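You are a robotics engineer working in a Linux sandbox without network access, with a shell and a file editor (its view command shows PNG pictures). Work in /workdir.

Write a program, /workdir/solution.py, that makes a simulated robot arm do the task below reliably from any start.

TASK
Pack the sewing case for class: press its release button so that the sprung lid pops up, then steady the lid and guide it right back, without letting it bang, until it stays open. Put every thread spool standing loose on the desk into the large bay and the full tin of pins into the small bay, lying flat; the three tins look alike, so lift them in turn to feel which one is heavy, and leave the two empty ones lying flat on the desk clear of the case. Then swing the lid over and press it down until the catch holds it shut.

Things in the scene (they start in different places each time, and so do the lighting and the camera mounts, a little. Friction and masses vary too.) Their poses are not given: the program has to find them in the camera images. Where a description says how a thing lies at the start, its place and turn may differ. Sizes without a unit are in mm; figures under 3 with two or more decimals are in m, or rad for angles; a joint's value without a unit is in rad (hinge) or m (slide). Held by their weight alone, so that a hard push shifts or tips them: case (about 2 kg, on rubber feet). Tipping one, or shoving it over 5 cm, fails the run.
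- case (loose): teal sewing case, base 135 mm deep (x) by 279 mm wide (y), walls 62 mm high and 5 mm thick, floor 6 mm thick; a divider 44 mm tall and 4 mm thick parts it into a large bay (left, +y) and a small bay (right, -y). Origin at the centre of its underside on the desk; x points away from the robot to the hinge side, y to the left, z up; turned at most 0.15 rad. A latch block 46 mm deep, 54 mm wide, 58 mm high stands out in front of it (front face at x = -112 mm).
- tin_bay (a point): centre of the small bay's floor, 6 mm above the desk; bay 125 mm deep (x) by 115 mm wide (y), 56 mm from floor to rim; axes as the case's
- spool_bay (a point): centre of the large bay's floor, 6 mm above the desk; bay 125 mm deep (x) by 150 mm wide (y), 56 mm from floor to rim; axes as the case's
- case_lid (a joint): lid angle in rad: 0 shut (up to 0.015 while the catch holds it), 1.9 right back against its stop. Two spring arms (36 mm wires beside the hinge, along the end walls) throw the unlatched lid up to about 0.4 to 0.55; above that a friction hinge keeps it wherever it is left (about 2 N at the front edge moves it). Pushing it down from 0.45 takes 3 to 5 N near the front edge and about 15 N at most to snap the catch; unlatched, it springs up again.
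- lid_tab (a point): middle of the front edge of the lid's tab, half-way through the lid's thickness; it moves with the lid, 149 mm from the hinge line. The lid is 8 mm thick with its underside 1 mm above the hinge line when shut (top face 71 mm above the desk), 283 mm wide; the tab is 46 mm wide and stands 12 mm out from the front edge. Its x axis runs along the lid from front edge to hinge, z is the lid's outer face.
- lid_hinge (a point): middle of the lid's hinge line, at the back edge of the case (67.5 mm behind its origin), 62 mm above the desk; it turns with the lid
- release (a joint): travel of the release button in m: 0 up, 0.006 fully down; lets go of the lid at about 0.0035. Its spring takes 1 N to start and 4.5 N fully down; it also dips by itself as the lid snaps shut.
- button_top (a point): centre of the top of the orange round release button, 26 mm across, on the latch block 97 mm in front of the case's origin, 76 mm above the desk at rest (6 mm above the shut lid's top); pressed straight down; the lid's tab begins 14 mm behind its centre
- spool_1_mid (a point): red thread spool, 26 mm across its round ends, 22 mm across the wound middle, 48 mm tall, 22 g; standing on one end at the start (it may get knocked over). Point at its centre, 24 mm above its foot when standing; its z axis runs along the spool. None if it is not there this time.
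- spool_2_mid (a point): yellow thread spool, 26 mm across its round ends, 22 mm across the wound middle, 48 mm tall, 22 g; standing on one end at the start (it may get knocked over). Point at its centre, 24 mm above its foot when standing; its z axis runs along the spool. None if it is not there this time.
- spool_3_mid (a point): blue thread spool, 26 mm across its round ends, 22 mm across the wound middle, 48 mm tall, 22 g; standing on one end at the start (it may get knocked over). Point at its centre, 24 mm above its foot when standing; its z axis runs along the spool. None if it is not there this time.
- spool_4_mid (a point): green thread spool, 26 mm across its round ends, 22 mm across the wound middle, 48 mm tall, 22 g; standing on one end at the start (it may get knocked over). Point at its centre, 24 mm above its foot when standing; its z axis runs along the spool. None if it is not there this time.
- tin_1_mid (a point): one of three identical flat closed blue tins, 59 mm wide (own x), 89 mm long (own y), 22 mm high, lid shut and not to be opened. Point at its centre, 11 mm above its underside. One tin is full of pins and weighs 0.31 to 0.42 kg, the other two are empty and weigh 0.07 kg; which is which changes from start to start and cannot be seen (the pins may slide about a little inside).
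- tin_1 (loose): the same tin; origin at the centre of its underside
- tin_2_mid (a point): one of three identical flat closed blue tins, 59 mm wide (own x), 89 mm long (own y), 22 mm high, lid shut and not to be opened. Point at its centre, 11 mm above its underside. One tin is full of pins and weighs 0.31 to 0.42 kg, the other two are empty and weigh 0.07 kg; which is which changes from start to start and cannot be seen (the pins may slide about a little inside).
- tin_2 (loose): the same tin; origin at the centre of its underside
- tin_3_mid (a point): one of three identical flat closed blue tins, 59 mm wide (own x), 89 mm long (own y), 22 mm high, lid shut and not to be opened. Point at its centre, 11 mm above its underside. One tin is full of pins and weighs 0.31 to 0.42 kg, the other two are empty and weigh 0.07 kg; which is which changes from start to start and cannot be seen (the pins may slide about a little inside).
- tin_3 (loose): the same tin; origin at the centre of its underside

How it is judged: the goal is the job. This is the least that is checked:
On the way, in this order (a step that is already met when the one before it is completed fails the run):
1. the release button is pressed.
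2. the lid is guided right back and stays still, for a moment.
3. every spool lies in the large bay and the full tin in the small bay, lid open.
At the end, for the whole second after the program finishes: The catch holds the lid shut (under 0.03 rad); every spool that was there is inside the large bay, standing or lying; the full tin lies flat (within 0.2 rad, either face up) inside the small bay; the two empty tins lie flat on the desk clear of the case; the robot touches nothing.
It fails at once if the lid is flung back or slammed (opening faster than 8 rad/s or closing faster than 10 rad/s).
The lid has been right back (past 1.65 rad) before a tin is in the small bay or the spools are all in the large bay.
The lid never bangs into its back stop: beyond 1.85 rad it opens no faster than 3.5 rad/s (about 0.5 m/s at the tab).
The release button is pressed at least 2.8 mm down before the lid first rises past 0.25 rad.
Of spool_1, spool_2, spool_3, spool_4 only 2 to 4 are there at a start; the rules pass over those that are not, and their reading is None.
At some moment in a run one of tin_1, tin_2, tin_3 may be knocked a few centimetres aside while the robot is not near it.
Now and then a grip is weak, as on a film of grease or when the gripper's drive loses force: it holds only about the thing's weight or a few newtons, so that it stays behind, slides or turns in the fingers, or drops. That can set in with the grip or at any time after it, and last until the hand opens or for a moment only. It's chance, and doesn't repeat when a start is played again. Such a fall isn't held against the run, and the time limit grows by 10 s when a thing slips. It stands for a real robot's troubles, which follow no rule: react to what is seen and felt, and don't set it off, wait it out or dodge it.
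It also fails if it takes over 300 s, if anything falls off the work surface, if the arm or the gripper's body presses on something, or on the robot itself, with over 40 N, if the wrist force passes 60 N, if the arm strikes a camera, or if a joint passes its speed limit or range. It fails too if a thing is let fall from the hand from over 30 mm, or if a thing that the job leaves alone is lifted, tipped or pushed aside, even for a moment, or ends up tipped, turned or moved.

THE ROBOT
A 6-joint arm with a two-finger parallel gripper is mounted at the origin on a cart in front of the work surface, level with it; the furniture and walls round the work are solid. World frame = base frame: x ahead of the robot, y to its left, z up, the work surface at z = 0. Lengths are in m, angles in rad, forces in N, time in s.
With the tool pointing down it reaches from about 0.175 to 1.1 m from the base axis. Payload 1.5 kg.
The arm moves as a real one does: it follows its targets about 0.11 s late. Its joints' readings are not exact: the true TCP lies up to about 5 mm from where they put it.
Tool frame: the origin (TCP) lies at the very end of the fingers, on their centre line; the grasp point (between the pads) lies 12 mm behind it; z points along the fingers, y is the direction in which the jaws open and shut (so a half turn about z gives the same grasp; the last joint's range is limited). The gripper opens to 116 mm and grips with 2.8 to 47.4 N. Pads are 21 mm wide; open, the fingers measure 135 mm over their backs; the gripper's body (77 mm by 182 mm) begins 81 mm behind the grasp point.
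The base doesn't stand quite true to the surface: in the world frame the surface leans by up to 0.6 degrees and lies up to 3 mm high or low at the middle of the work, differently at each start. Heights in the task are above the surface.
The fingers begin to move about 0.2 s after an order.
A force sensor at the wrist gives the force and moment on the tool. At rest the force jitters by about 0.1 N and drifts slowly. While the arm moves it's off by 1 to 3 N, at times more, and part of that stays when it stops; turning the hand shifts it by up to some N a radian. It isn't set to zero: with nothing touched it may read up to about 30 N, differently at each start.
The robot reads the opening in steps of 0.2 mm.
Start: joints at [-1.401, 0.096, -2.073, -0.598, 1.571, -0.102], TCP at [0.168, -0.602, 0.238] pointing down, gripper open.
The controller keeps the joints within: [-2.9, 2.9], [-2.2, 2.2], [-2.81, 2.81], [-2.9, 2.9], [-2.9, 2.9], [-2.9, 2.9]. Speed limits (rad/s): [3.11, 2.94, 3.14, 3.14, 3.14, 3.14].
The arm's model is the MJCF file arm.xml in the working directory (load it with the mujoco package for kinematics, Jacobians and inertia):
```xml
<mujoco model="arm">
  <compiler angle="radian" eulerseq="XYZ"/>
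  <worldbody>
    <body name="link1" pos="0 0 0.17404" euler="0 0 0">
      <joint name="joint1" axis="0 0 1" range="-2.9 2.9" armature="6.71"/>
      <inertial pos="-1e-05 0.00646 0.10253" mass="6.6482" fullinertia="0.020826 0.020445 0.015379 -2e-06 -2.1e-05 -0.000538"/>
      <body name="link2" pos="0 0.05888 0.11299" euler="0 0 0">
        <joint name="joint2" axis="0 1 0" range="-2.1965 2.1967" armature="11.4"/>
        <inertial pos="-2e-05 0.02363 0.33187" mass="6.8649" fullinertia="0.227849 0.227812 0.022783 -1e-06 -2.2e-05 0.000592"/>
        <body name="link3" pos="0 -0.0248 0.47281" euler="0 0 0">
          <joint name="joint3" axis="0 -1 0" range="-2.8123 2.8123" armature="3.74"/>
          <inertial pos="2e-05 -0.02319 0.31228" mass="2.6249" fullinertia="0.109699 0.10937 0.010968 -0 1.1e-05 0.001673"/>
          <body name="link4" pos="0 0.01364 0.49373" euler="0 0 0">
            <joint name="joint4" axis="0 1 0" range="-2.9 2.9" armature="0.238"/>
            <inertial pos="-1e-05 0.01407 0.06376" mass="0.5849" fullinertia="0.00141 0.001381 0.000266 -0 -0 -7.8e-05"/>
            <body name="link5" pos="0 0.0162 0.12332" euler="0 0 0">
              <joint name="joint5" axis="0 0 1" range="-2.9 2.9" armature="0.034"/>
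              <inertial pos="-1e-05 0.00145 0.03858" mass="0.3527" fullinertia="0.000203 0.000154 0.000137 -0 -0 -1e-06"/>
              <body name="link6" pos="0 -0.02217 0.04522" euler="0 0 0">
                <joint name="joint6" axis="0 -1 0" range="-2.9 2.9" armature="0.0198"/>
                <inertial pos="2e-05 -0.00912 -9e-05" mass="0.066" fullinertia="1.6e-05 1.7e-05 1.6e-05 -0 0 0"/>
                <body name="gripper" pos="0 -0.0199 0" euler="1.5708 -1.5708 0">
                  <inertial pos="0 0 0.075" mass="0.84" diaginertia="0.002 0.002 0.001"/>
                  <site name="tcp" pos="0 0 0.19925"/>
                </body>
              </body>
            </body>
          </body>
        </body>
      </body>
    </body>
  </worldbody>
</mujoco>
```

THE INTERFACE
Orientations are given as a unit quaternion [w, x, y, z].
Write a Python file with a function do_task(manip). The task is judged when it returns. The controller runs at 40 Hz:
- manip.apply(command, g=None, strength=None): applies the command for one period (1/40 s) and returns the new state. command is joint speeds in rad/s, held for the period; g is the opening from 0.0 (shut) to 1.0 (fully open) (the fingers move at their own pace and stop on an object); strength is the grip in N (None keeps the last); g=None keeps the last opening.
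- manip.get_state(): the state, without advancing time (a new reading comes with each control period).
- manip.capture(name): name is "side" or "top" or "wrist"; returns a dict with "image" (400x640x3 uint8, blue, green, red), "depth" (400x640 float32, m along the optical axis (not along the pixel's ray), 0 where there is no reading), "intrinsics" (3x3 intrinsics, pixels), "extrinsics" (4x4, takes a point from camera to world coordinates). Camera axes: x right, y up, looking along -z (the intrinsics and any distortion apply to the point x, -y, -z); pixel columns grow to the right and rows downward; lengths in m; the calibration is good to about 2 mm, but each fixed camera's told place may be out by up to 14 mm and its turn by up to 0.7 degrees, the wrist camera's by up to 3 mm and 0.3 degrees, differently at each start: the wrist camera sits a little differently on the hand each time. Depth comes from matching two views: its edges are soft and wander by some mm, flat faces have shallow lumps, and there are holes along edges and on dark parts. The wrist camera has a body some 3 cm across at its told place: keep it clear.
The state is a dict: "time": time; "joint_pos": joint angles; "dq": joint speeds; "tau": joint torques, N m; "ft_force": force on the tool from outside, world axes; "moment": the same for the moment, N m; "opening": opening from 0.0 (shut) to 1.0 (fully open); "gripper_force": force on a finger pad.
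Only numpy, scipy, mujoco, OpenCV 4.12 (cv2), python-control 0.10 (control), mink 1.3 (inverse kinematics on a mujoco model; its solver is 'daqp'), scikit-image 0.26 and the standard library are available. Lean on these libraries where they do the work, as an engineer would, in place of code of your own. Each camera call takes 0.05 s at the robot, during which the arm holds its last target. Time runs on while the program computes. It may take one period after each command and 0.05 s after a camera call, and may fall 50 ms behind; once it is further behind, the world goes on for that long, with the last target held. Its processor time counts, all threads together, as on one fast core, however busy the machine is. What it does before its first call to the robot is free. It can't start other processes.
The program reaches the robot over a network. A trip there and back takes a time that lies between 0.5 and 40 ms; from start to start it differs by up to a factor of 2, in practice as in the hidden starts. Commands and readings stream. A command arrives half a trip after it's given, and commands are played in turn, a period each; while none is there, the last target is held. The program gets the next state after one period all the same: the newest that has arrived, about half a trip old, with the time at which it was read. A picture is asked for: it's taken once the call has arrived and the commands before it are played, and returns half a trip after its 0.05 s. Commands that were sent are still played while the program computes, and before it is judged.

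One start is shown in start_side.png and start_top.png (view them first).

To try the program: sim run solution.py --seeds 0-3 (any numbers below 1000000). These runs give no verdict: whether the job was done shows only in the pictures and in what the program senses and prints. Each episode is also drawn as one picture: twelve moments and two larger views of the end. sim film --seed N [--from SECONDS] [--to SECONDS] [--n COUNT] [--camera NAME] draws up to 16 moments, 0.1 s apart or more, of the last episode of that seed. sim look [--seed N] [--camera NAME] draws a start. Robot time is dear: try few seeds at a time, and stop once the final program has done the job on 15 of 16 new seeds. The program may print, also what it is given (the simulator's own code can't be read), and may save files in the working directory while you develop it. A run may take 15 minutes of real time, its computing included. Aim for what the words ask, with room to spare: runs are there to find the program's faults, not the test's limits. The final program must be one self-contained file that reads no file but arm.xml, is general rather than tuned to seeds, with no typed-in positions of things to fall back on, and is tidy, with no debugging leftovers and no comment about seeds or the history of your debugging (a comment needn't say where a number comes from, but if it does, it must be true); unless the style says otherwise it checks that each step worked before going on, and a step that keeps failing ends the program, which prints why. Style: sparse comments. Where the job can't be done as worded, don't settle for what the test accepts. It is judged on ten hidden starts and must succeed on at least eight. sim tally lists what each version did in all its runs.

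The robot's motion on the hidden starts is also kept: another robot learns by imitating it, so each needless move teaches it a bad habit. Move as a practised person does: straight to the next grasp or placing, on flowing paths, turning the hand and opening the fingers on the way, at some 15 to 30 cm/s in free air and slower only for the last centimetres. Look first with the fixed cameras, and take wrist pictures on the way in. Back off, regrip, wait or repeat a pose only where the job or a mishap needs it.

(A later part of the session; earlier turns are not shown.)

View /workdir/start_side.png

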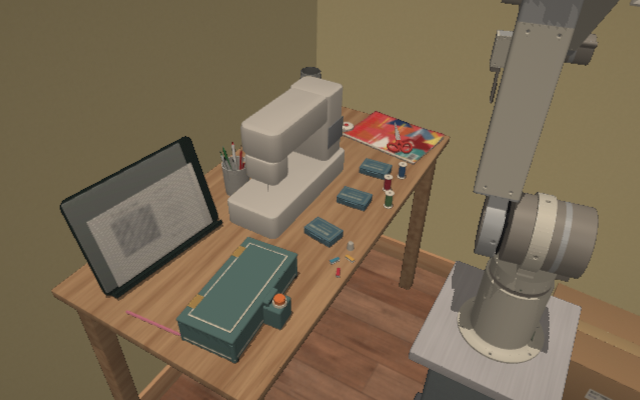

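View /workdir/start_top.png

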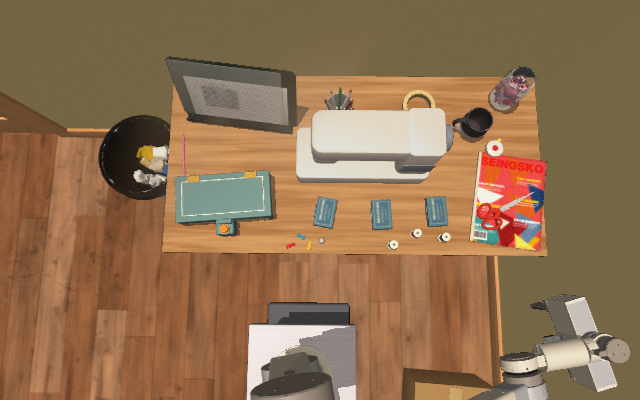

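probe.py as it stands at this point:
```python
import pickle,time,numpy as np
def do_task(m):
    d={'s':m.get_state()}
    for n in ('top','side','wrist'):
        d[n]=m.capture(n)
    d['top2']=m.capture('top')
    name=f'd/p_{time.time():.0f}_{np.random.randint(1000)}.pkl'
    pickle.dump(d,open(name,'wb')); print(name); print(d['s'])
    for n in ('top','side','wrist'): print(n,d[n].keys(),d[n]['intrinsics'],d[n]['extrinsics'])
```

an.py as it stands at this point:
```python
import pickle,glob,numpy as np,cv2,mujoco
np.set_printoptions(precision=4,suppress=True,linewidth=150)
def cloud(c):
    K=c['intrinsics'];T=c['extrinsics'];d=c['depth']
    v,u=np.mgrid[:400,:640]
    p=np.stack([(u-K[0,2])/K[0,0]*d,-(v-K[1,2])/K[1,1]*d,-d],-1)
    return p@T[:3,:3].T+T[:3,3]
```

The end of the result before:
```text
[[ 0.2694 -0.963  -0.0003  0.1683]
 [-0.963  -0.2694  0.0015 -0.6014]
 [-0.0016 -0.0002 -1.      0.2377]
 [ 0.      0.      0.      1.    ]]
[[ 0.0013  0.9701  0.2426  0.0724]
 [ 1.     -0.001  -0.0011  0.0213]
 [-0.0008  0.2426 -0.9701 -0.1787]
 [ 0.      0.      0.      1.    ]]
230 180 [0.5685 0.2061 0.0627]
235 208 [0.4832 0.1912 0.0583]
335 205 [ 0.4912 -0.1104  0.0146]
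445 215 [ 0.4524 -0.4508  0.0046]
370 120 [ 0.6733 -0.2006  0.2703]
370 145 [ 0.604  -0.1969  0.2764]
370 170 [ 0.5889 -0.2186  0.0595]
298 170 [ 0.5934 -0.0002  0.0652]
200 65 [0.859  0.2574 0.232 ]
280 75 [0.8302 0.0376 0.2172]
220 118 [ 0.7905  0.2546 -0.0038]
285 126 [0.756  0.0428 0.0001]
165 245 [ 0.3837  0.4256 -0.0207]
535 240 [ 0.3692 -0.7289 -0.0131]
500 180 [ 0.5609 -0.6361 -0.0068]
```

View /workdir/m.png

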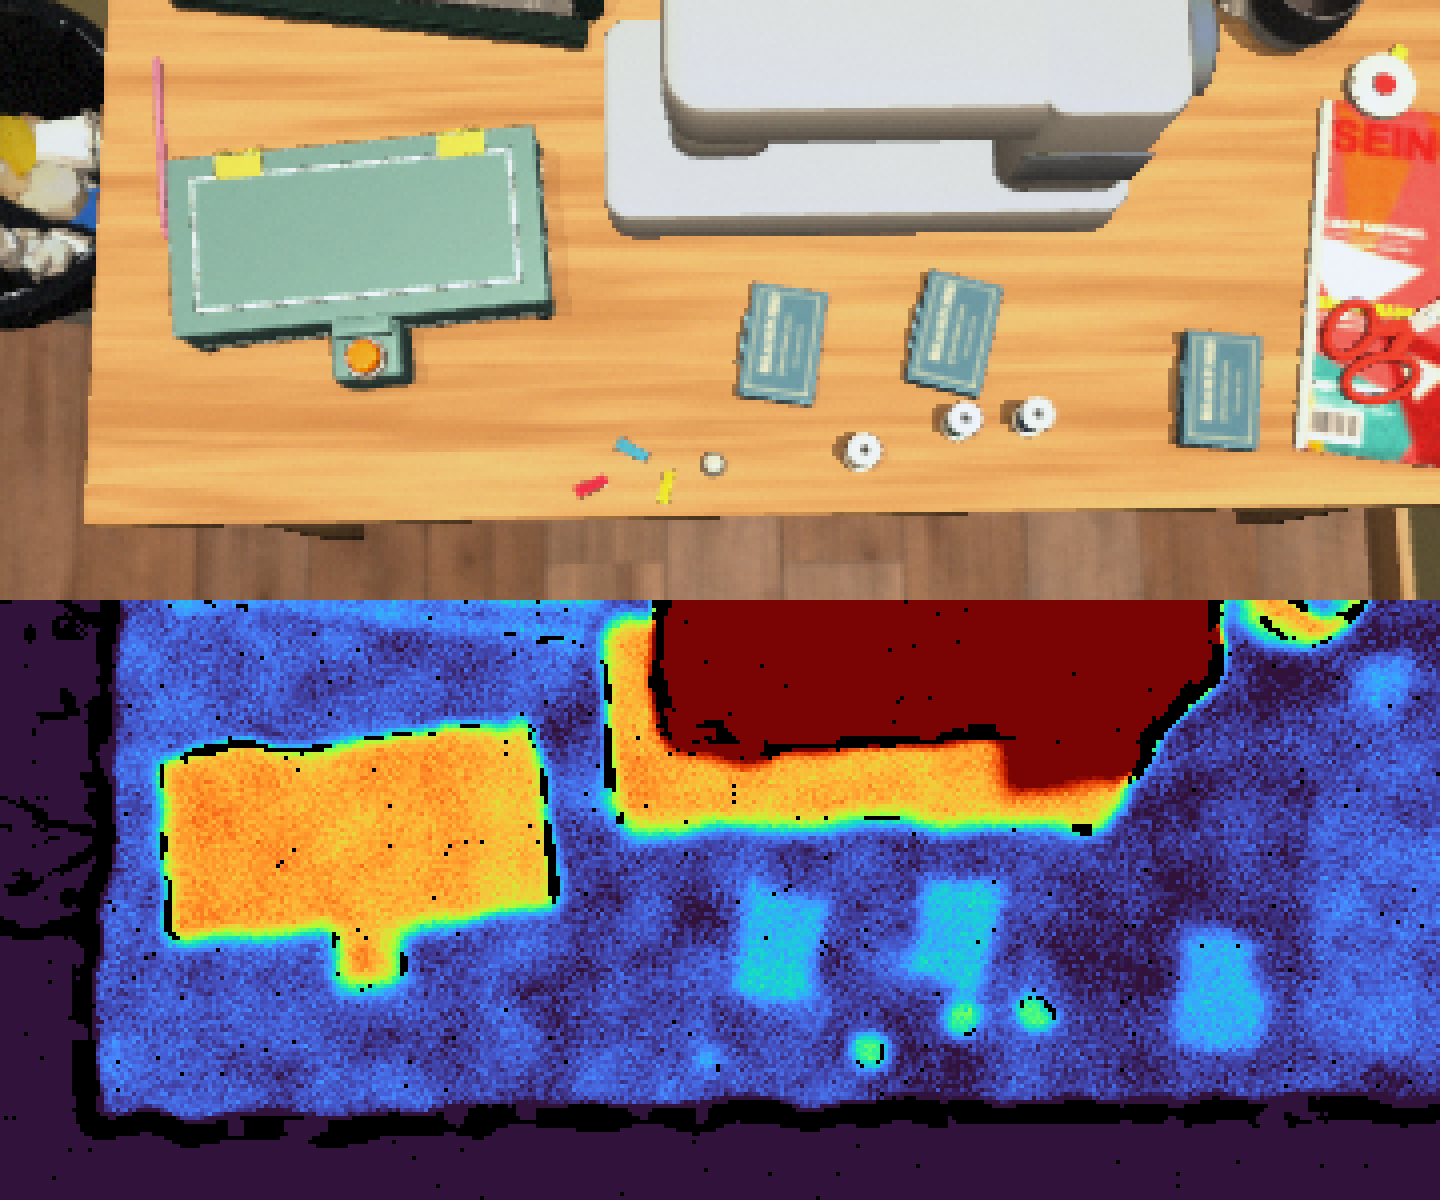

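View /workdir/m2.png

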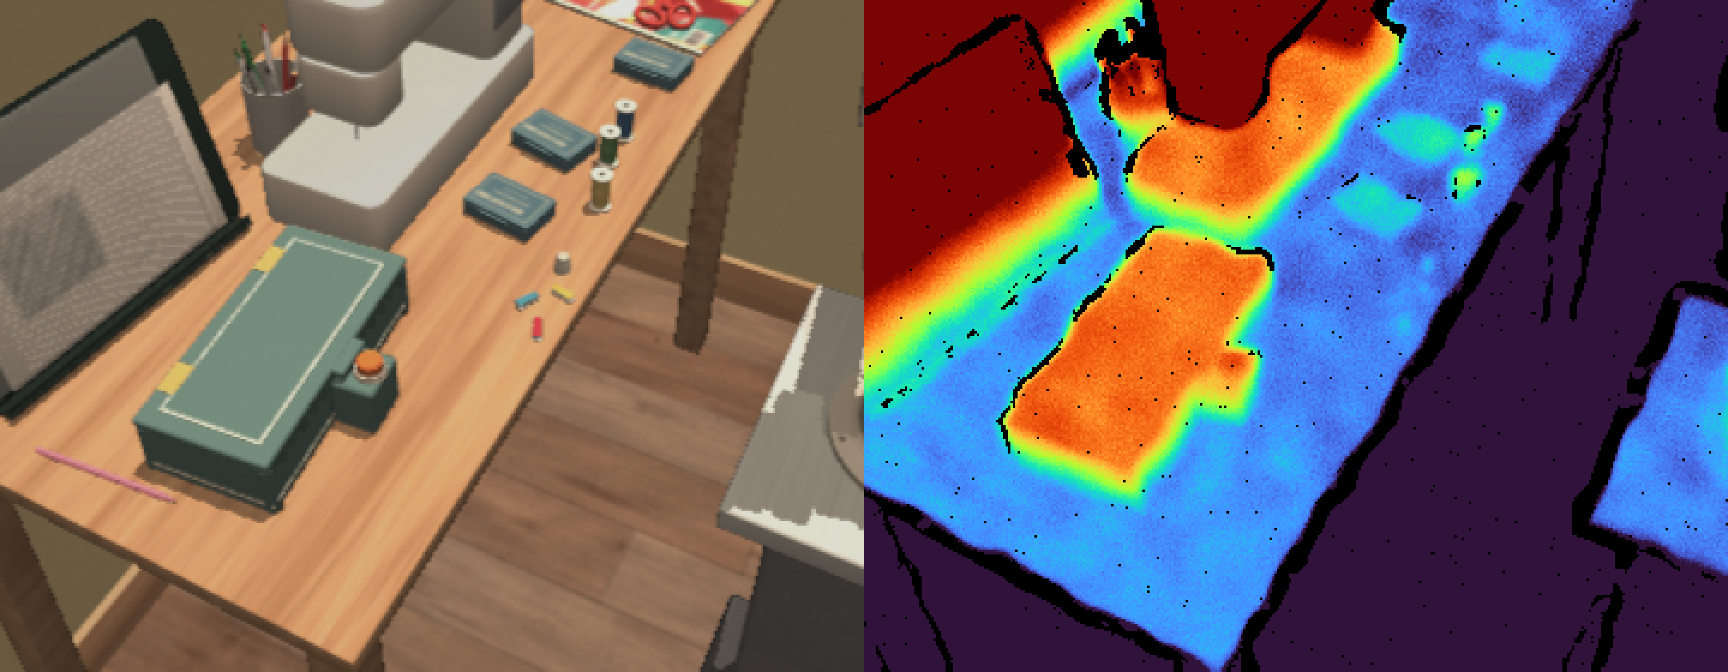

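```bash
cd /workdir; cat > base.py <<'E'
from collections import deque
import cv2, mink, mujoco
import numpy as np
from scipy.spatial.transform import Rotation
DT=1/40
def hand_rotation(yaw, tilt):
    return Rotation.from_euler("ZY", [yaw, -tilt]).as_matrix() @ np.diag([1.0, -1, -1])
class Arm:
    def __init__(s,m):
        s.model=mujoco.MjModel.from_xml_path('arm.xml'); s.cfg=mink.Configuration(s.model)
        s.task=mink.FrameTask('tcp','site',1.,0.3)
        s.m=m; s.state=m.get_state(); s.q=np.array(s.state['joint_pos']); s.cfg.update(s.q)
        T=s.cfg.get_transform_frame_to_world('tcp','site').as_matrix()
        s.ref=np.r_[T[:3,3],np.arctan2(T[1,0],T[0,0]),np.arcsin(T[2,0])]
        s.w=np.hanning(22)[1:-1]; s.w/=s.w.sum(); s.h=deque([s.ref]*20,20); s.g=None; s.st=None
    def step(s):
        s.h.append(s.ref); p=s.w@np.array(s.h)
        s.task.set_target(mink.SE3.from_rotation_and_translation(mink.SO3.from_matrix(hand_rotation(*p[3:])),p[:3]))
        for _ in range(2): s.cfg.integrate_inplace(mink.solve_ik(s.cfg,[s.task],1.,'daqp',1e-8,limits=[]),1.)
        v=np.clip((s.cfg.q-s.q)/DT,-2,2); s.q=s.q+v*DT
        s.state=s.m.apply(v,s.g,s.st)
    def go(s,p,v=.25):
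        p=np.array(p,float);a=s.ref;n=int(np.ceil(max(np.linalg.norm((p-a)[:3])/v,np.abs(p-a)[3:].max()/1.2)/DT))
        for i in range(n): s.ref=a+(p-a)*(i+1)/n; s.step()
    def wait(s,t):
        for _ in range(int(t/DT)): s.step()
class Log:
    def __init__(s,m): s.m=m; s.S=[]; s.C=[]; s.t=0
    def get_state(s): return s.m.get_state()
    def apply(s,c,g=None,strength=None):
        r=s.m.apply(c,g,strength); s.S.append(dict(r,cmd=np.array(c),g=g)); return r
    def capture(s,n):
        r=s.m.capture(n); s.C.append(dict(r,name=n,i=len(s.S))); return r
    def save(s,n):
        import pickle; pickle.dump((s.S,s.C),open(n,'wb'))
E
cat base.py > probe.py; cat >> probe.py <<'E'
def do_task(m):
    m=Log(m); a=Arm(m)
    m.capture('top')
    a.go([.36,-.42,.22,0,.1]); m.capture('wrist'); a.go([.40,-.25,.12,0,.1]); m.capture('wrist'); a.wait(1); m.capture('wrist')
    a.g=0.; a.go([.42,.0,.2,0,.3]); m.capture('wrist')
    a.go([.46,.19,.16,0,.4]); m.capture('wrist');a.wait(1); m.capture('wrist'); m.capture('side')
    a.go([.3,.45,.45,0.98,.0]); a.wait(1); m.capture('side');m.capture('wrist')
    a.go([.3,.45,.45,-.6,.0]); a.wait(1); m.capture('side')
    a.g=.6; a.wait(1.5); m.capture('side');m.capture('wrist')
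    a.go([.3,.45,.45,0.98,.0]); a.wait(1); m.capture('side')
    m.save('d/a.pkl')
E
sim run probe.py --seeds 5
cat > a2.py <<'E'
from an import *
S,C=pickle.load(open('d/a.pkl','rb'))
w=[c['image'] for c in C if c['name']=='wrist']; cv2.imwrite('m.png',np.vstack([np.hstack(w[i:i+2]) for i in range(0,8,2)]))
w=[cv2.resize(c['image'],None,fx=1.5,fy=1.5) for c in C if c['name']=='side'][1:]; cv2.imwrite('m2.png',np.vstack([np.hstack(w[i:i+2]) for i in range(0,4,2)]))
q=S[0]['joint_pos']+np.cumsum([s['cmd'] for s in S],0)/40
for i in range(0,len(S),12): s=S[i];print(i,round(s['time'],3),q[i]-s['joint_pos'],s['ft_force'],s['moment'],round(s['opening'],3),round(s['tau'][3],2))
E
python a2.py
```

View /workdir/m.png

View /workdir/m2.png

```text
seed 5: ran (17.02 s)
  peaks (forces smoothed over 0.04 s; joint_speed as a share of its limit): {'wrist_N': 1.54, 'joint_speed': 0.38}
seed 5 drawn, picture: /workdir/pics/film_7_5.png
1 run
0 0.092 [ 0.0001 -0.     -0.     -0.     -0.0002  0.    ] [  3.5874 -18.2094  -3.5874] [-1.2313 -0.13   -0.5736] 0.999 -2.35
12 0.392 [ 0.0266 -0.019  -0.0295 -0.0168  0.0014 -0.0588] [  2.722  -18.8714  -2.2476] [-1.2991 -0.0979 -0.5766] 0.999 -4.48
24 0.692 [ 0.0468 -0.0254 -0.0408 -0.0232  0.0082 -0.1059] [  4.2915 -20.1976  -3.4276] [-1.2498 -0.1281 -0.396 ] 0.999 -4.26
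36 0.992 [ 0.0481 -0.0169 -0.0303 -0.0174  0.0128 -0.1043] [ -1.1463 -16.7712  -1.3455] [-1.2944 -0.1178 -0.1484] 0.999 -4.25
48 1.367 [ 0.0414 -0.0064 -0.018  -0.0108  0.0135 -0.0829] [  1.7454 -20.9737  -4.6166] [-1.4336 -0.0501  0.1093] 0.999 -4.29
60 1.667 [ 0.0426 -0.0054 -0.05   -0.0416  0.0023  0.0135] [  3.4092 -19.4595  -4.4341] [-1.4373 -0.1411  0.2851] 0.999 -4.44
72 1.967 [ 0.0471  0.0089 -0.0476 -0.0544 -0.0041  0.0459] [  1.1306 -21.5032  -2.8462] [-1.4264 -0.0994  0.308 ] 0.999 -4.53
84 2.35 [ 0.0445  0.0238 -0.0329 -0.0476 -0.0034  0.0411] [ -0.0425 -20.9618  -2.9824] [-1.4686 -0.0929  0.301 ] 0.999 -4.13
96 2.65 [ 0.002   0.0022 -0.0034 -0.0038 -0.0006  0.0035] [  1.8515 -20.4251  -3.7448] [-1.4209 -0.1271  0.3051] 0.999 -4.2
108 2.95 [ 0.0006  0.0011 -0.0026  0.0001 -0.0001  0.0001] [  1.9613 -21.0101  -3.7095] [-1.4594 -0.1215  0.303 ] 0.999 -4.2
120 3.325 [ 0.0015  0.     -0.0015  0.0002  0.0002  0.0009] [  1.6425 -20.8927  -3.8337] [-1.4509 -0.1012  0.3069] 0.999 -4.24
132 3.625 [ 0.0395 -0.0524 -0.0293 -0.0007  0.0098  0.0374] [  0.4738 -21.6153  -5.7181] [-1.4985 -0.0882  0.2882] 0.85 -4.41
144 3.925 [ 0.0584 -0.0551 -0.0257  0.0035  0.0056  0.059 ] [  0.2118 -21.2068  -4.3375] [-1.4583 -0.0301  0.2437] 0.513 -3.62
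156 4.225 [ 0.0702 -0.0438 -0.0146  0.0043 -0.005   0.0703] [  2.453  -20.792   -3.8293] [-1.4873  0.037   0.1641] 0.175 -2.61
168 4.608 [ 0.0837 -0.0099 -0.0043 -0.0225 -0.0175  0.0773] [  1.8931 -20.1556  -5.7394] [-1.5371  0.1078  0.0847] 0.004 -4.75
180 4.908 [ 0.0867  0.0755  0.0104 -0.0724 -0.0276  0.0807] [  0.4349 -18.3604  -6.2272] [-1.5002  0.1573  0.0257] 0.004 -4.59
192 5.283 [ 0.0348  0.0381  0.0209 -0.0273 -0.016   0.0346] [  1.3569 -19.4152  -4.5537] [-1.4011  0.1751  0.0421] 0.004 -3.41
204 5.583 [ 0.0316  0.0358  0.0224 -0.0197 -0.0146  0.0286] [  2.478  -19.7531  -6.0195] [-1.4931  0.2329 -0.0286] 0.004 -4.22
216 5.883 [ 0.      0.0029  0.0024 -0.     -0.0003  0.0002] [  0.2761 -20.9441  -4.3491] [-1.5149  0.259  -0.0546] 0.004 -4.27
228 6.183 [ 0.      0.0025  0.      0.0003 -0.     -0.0001] [  0.6885 -20.9175  -4.7524] [-1.5181  0.2564 -0.0728] 0.004 -4.28
240 6.633 [ 0.0087 -0.0265  0.0013  0.0359  0.0061 -0.0088] [  0.8924 -20.7895  -5.2612] [-1.5417  0.2515 -0.068 ] 0.004 -0.63
252 6.933 [ 0.0389 -0.0917  0.0233  0.1343  0.0209 -0.033 ] [  0.6514 -20.7148  -6.8325] [-1.5629  0.1865  0.0443] 0.004 -0.19
264 7.233 [ 0.0418 -0.0512  0.0414  0.1227  0.0164 -0.0329] [  1.1863 -22.1587  -3.428 ] [-1.5885  0.0723  0.251 ] 0.004 -0.43
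276 7.533 [ 0.044  -0.0199  0.0545  0.1056  0.0117 -0.0321] [  0.8207 -22.7014  -3.2233] [-1.5865 -0.06    0.4514] 0.004 -0.49
288 7.833 [ 0.045   0.0025  0.0643  0.0933  0.0073 -0.0319] [  1.2072 -22.8334  -5.5159] [-1.5692 -0.1817  0.6354] 0.004 -0.53
300 8.133 [ 0.0449  0.0251  0.0723  0.0858  0.003  -0.0323] [  3.9284 -22.7058  -3.6122] [-1.4959 -0.2701  0.785 ] 0.004 -0.46
312 8.433 [ 0.0198  0.0164  0.0332  0.0408 -0.0005 -0.0163] [  3.8929 -22.4195  -3.5039] [-1.3624 -0.3095  0.8871] 0.004 -0.79
324 8.733 [ 0.0009  0.0017 -0.      0.0025 -0.0002 -0.0009] [  3.8329 -22.7087  -3.6683] [-1.38   -0.3415  0.9198] 0.004 -0.79
336 9.033 [ 0.0008  0.0015 -0.      0.0009 -0.0001 -0.0002] [  3.1548 -22.7908  -3.4683] [-1.3725 -0.3363  0.9267] 0.004 -0.68
348 9.483 [-0.0001  0.0004 -0.      0.0004 -0.0001  0.0355] [  2.9962 -22.6283  -3.3209] [-1.3659 -0.3417  0.9205] 0.004 -0.71
360 9.783 [-0.0003  0.0004 -0.      0.0004 -0.0001  0.1461] [  4.058  -24.1721  -3.1849] [-1.3729 -0.3386  0.8717] 0.004 -0.7
372 10.083 [-0.0003  0.0004 -0.      0.0004 -0.0001  0.152 ] [  2.0403 -22.5519  -2.8085] [-1.3965 -0.2896  0.7255] 0.004 -0.72
384 10.383 [-0.0003  0.0004 -0.      0.0004 -0.0001  0.152 ] [  1.5813 -21.1703  -4.09  ] [-1.3836 -0.2369  0.4819] 0.004 -0.71
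396 10.683 [-0.0003  0.0004 -0.      0.0004 -0.      0.1491] [  1.2329 -19.1648  -4.2635] [-1.3659 -0.1956  0.1901] 0.004 -0.69
408 10.983 [-0.0003  0.0004 -0.      0.0004 -0.      0.0366] [  2.3229 -19.0597  -2.8441] [-1.332  -0.1682 -0.0541] 0.004 -0.71
420 11.283 [-0.0003  0.0004 -0.      0.0004 -0.      0.0008] [  2.6447 -19.3769  -3.7908] [-1.346  -0.1809 -0.0874] 0.004 -0.69
432 11.583 [-0.0003  0.0004 -0.0012  0.0004 -0.0001  0.0001] [  2.8986 -19.1395  -3.7179] [-1.3433 -0.177  -0.0947] 0.004 -0.66
444 11.967 [-0.0003  0.0004 -0.0013  0.0004 -0.      0.    ] [  2.6711 -19.309   -3.6479] [-1.3312 -0.179  -0.0897] 0.05 -0.64
456 12.267 [-0.0003  0.0004 -0.0013  0.0004  0.0003  0.    ] [  2.7097 -19.303   -3.6123] [-1.3335 -0.1668 -0.0885] 0.379 -0.62
468 12.567 [-0.0003  0.0004 -0.0013  0.0004  0.0003  0.    ] [  2.6473 -19.3198  -3.6387] [-1.3356 -0.1755 -0.0936] 0.598 -0.6
480 12.867 [-0.0003  0.0004 -0.0013  0.0004  0.0003  0.    ] [  2.7054 -19.3126  -3.6539] [-1.3333 -0.1691 -0.0904] 0.6 -0.56
492 13.167 [-0.0003  0.0004 -0.0013  0.0004  0.0003  0.    ] [  2.6575 -19.313   -3.6562] [-1.3358 -0.1728 -0.0873] 0.6 -0.59
504 13.617 [-0.0003  0.0004 -0.0013  0.0004  0.0003 -0.07  ] [  2.2815 -19.0088  -3.849 ] [-1.3401 -0.175  -0.0913] 0.6 -0.57
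516 13.917 [-0.0003  0.0004 -0.0013  0.0004  0.0003 -0.1504] [  2.3971 -20.0595  -3.0651] [-1.3516 -0.1832  0.1559] 0.6 -0.56
528 14.217 [-0.0003  0.0004 -0.0013  0.0004  0.0003 -0.1521] [  1.7582 -19.731   -3.2014] [-1.3771 -0.2454  0.4338] 0.6 -0.56
540 14.517 [-0.0003  0.0004 -0.0013  0.0004  0.0003 -0.1521] [  2.0067 -20.9034  -3.1885] [-1.3757 -0.266   0.6954] 0.6 -0.56
552 14.817 [-0.0003  0.0004 -0.0013  0.0004  0.0003 -0.1359] [  2.6316 -23.3787  -3.4994] [-1.3726 -0.2929  0.8595] 0.6 -0.55
564 15.117 [-0.0003  0.0004 -0.0013  0.0004  0.0003 -0.0145] [  2.9158 -22.4375  -3.7378] [-1.3809 -0.3287  0.9187] 0.6 -0.55
576 15.417 [-0.0003  0.0004 -0.0013  0.0004  0.0003 -0.0005] [  3.0249 -22.521   -3.7592] [-1.3709 -0.3264  0.9217] 0.6 -0.53
```

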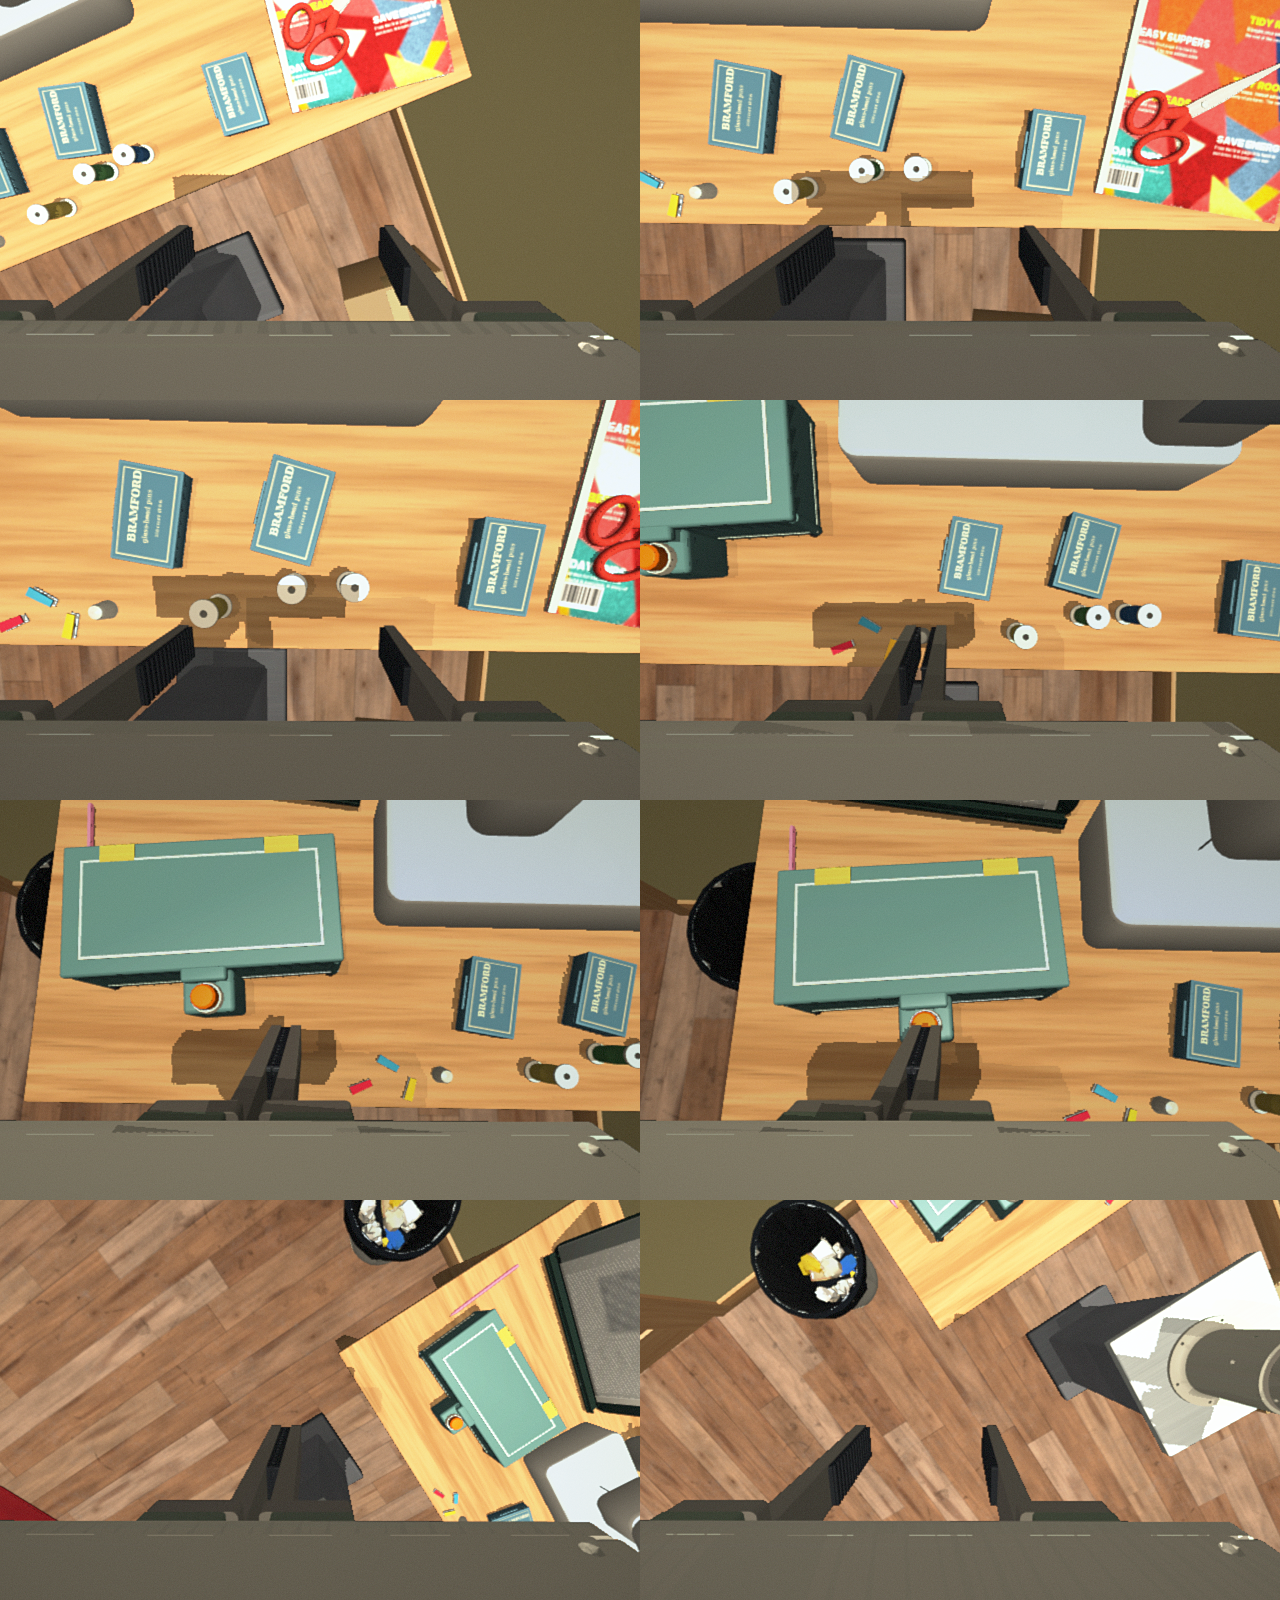

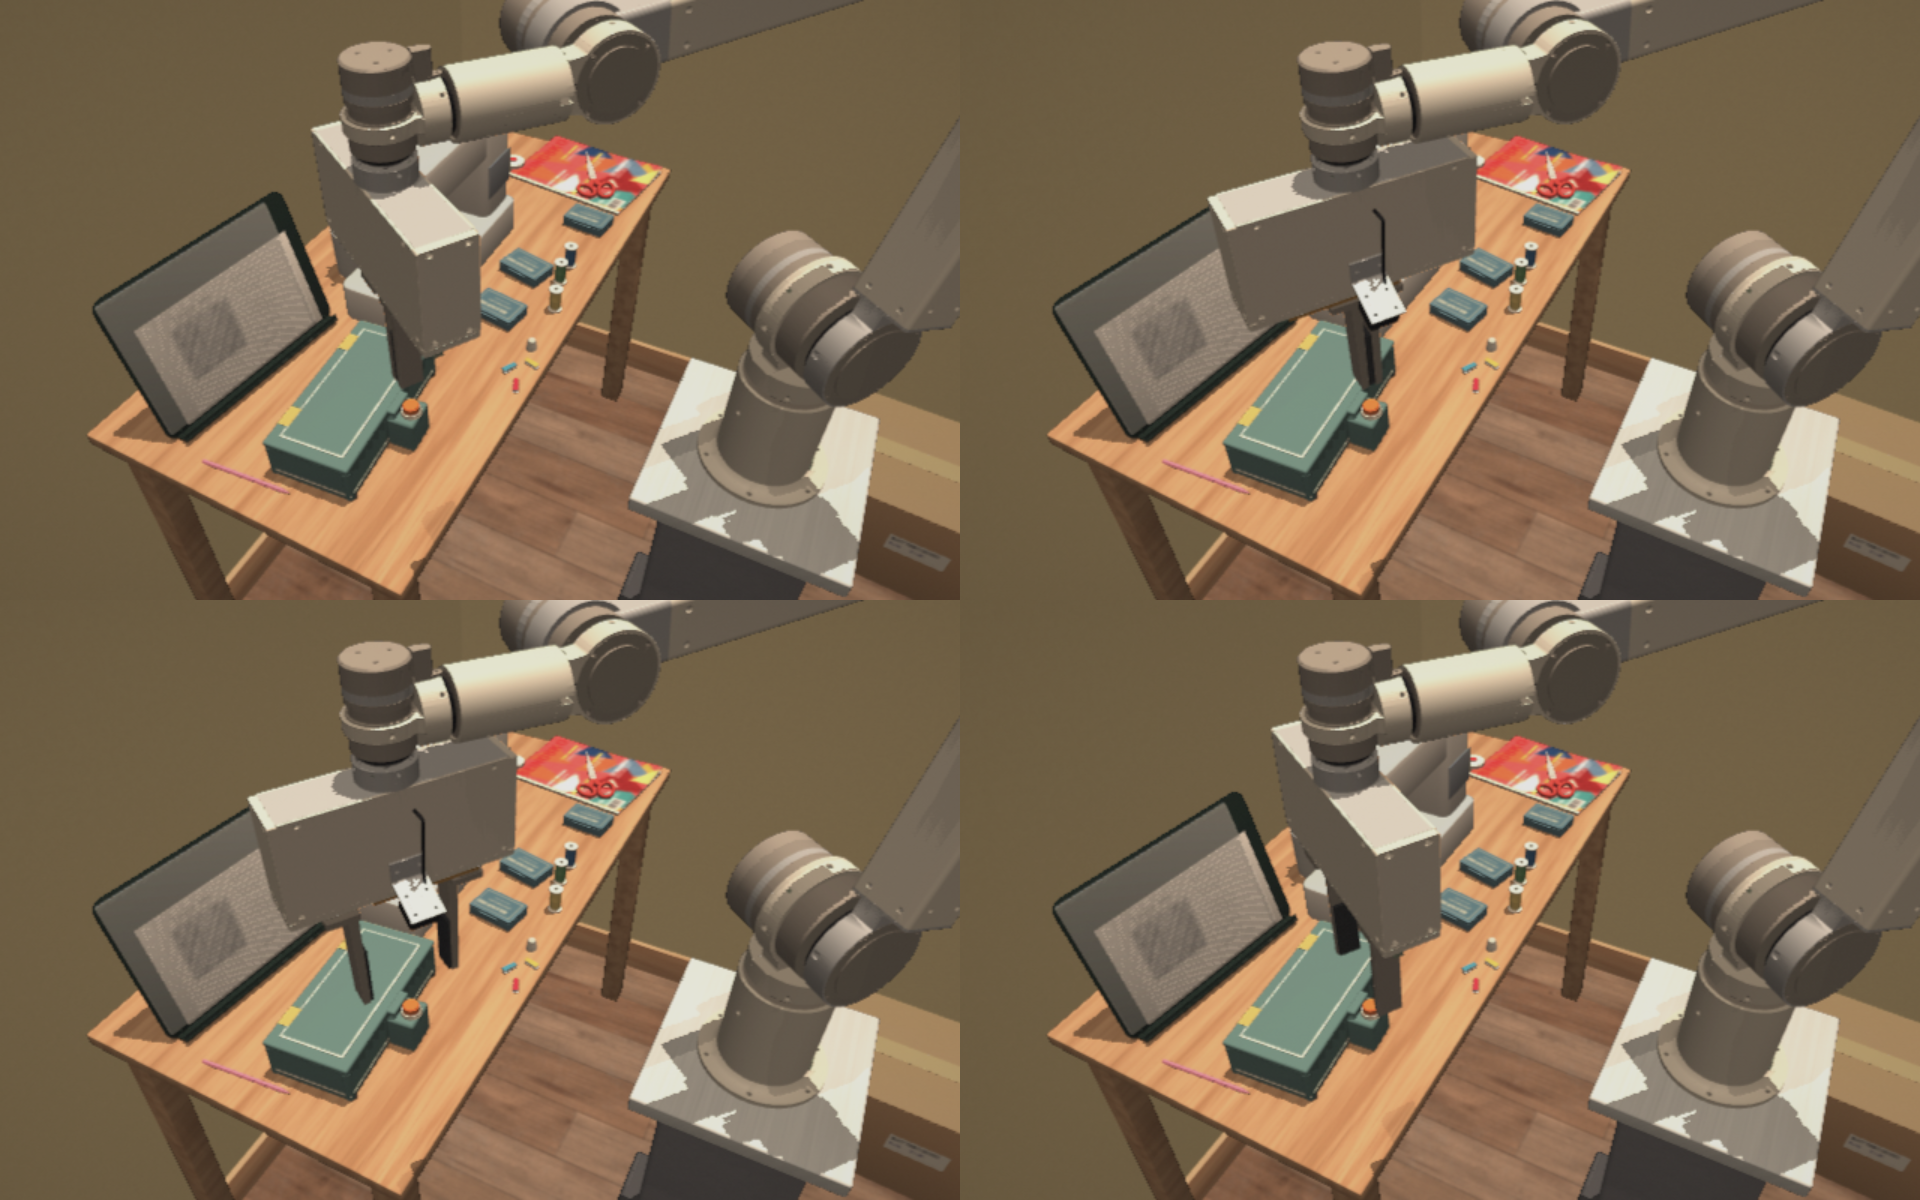

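```bash
cd /workdir; cat > a3.py <<'E'
from an import *
S,C=pickle.load(open('d/a.pkl','rb'))
W=[c for c in C if c['name']=='wrist']
out=[]
for c in (W[0],W[1],W[2],W[3],W[4],W[5]):
    P=cloud(c);z=P[...,2]
    h=cv2.applyColorMap(np.clip((z+.01)/.1*255,0,255).astype(np.uint8),cv2.COLORMAP_TURBO);h[c['depth']==0]=0
    out.append(h)
    hsv=cv2.cvtColor(c['image'],cv2.COLOR_BGR2HSV)
    ok=(abs(z)<.012)&(hsv[...,0]>8)&(hsv[...,0]<25)&(c['depth']>0)
    A=np.c_[P[ok][:,:2]-[.5,0],np.ones(ok.sum())];p=np.linalg.lstsq(A,z[ok],rcond=None)[0];print('plane',p,np.std(A@p-z[ok]),c['extrinsics'][:3,3])
    b=((hsv[...,0]>88)&(hsv[...,0]<110)&(hsv[...,1]>50)&(hsv[...,2]>110)&(z>.012)&(z<.035)).astype(np.uint8)
    b=cv2.morphologyEx(b,cv2.MORPH_CLOSE,np.ones((5,5)))
    for k in cv2.findContours(b,0,1)[0]:
        if cv2.contourArea(k)>1500:
            mm=np.zeros_like(b);cv2.drawContours(mm,[k],0,1,-1);mm=(mm>0)&(c['depth']>0)
            r=cv2.minAreaRect((P[mm][:,:2]*1000).astype('f4'));print('  ',np.round(r[0],1),np.round(r[1],1),round(r[2],1),np.median(z[mm]),np.median(hsv[mm],0))
cv2.imwrite('m.png',np.vstack([np.hstack(out[i:i+2]) for i in range(0,6,2)]))
X=np.array([[ 0.0013,0.9701,0.2426,0.0724],[1,-0.001,-0.0011,0.0213],[-0.0008,0.2426,-0.9701,-0.1787],[0,0,0,1]])
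for c in (W[2],W[5]):
  P=cloud(dict(c,extrinsics=X));p=P[c['depth']>0]
  for z in np.arange(-.1,.01,.01):
    s=p[(abs(p[:,2]-z)<.002)&(abs(p[:,0])<.04)&(p[:,1]<.1)&(p[:,1]>-.1)]
    if len(s): print(round(z,2),len(s),np.percentile(s[:,0],[2,50,98]),np.percentile(s[:,1],[2,98]))
cv2.imwrite('m2.png',np.vstack([cv2.resize(c['image'][200:340,100:480],None,fx=4,fy=4) for c in (W[2],W[5])]))
E
python a3.py
```

View /workdir/m.png

View /workdir/m2.png

```text
plane [-0.013   0.0025 -0.0048] 0.0038051880077036556 [ 0.3472 -0.5225  0.4113]
   [ 500.  -250.6] [62.9 89.2] 72.6 0.01726967360772369 [ 94.  80. 190.]
   [ 448.  -453.2] [60.1 87.9] 83.2 0.015204275353891183 [ 94.  82. 205.]
plane [ 0.0008  0.0073 -0.0029] 0.0026141720085736406 [ 0.4386 -0.3445  0.353 ]
   [ 447.  -450.5] [60.2 87. ] 83.2 0.015135309384496365 [ 94.  83. 180.]
   [ 495.1 -112.9] [64.9 88.3] 79.6 0.018756079562739003 [ 94.  84. 166.]
   [ 499.  -247.8] [60.5 88.2] 74.3 0.01720852432878911 [ 94.  84. 176.]
plane [-0.0012  0.0104 -0.0024] 0.0022876564641065556 [ 0.4543 -0.2718  0.3061]
   [ 446.1 -451. ] [62.7 87.9] 82.5 0.015175888922350472 [ 94.  84. 165.]
   [ 493.9 -113.6] [62.9 88.8] 79.7 0.01855371749208304 [ 94.  85. 164.]
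   [ 498.2 -246.9] [60.7 88.5] 74.4 0.017113069572472217 [ 94.  85. 179.]
plane [-0.0019  0.0109 -0.0025] 0.0019328901073875976 [ 0.442  -0.0999  0.3658]
   [ 443.5 -447.1] [58.4 89.9] 88.4 0.015221704161888339 [ 94.  83. 147.]
   [ 491.5 -113.4] [61.2 88.1] 80.0 0.018581000271651466 [ 94.  84. 167.]
   [ 495.5 -247.3] [61.9 88.8] 74.8 0.017120829477203725 [ 94.  83. 155.]
plane [-0.003   0.0089 -0.0023] 0.0019420814594792266 [0.4438 0.0873 0.3673]
   [ 489.2 -115.3] [65.1 89.1] 79.0 0.01882714917452477 [ 94.  83. 139.]
   [ 492.9 -248.6] [65.6 89.6] 73.5 0.017372796031030424 [ 94.  83. 135.]
plane [-0.0026  0.0086 -0.002 ] 0.0019997891453908618 [0.4571 0.1687 0.3537]
   [ 488.5 -115.7] [66.1 90.9] 82.3 0.018992914933349425 [ 93.  84. 133.]
-0.1 1237 [0.0162 0.0213 0.0223] [-0.0697  0.0868]
-0.09 417 [0.0087 0.0131 0.0176] [-0.0752  0.0908]
-0.08 608 [0.0021 0.0109 0.0138] [-0.0694  0.0695]
-0.07 613 [-0.0036  0.0083  0.0138] [-0.0691  0.0691]
-0.06 489 [-0.0069  0.0072  0.0135] [-0.067   0.0684]
-0.05 387 [-0.0092  0.0084  0.0137] [-0.0676  0.0696]
-0.04 315 [-0.015   0.0075  0.0133] [-0.068   0.0694]
-0.03 294 [-0.0217  0.0084  0.0133] [-0.0709  0.0698]
-0.02 213 [-0.0262  0.0072  0.0133] [-0.0694  0.0691]
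-0.01 215 [-0.0107  0.0081  0.0141] [-0.0732  0.0683]
-0.0 47 [-0.0243  0.0033  0.0127] [-0.0758  0.0699]
-0.1 1399 [0.0164 0.0214 0.0223] [-0.0322  0.0548]
-0.09 179 [0.0088 0.0148 0.0184] [-0.0587  0.0801]
-0.08 306 [0.002  0.013  0.0138] [-0.06    0.0471]
-0.07 298 [-0.0033  0.0128  0.0139] [-0.046   0.0362]
-0.06 233 [-0.0021  0.0127  0.0139] [-0.011   0.0123]
-0.05 196 [-0.0032  0.013   0.0138] [-0.0087  0.0119]
-0.04 140 [-0.0128  0.0129  0.0136] [-0.0168  0.0118]
-0.03 122 [-0.0224  0.0127  0.0136] [-0.0386  0.0115]
-0.02 68 [-0.022   0.0128  0.0137] [-0.0219  0.0114]
-0.01 74 [0.0095 0.0125 0.0132] [-0.0062  0.0111]
-0.0 26 [-0.0189  0.0114  0.0128] [-0.0083  0.0104]
```

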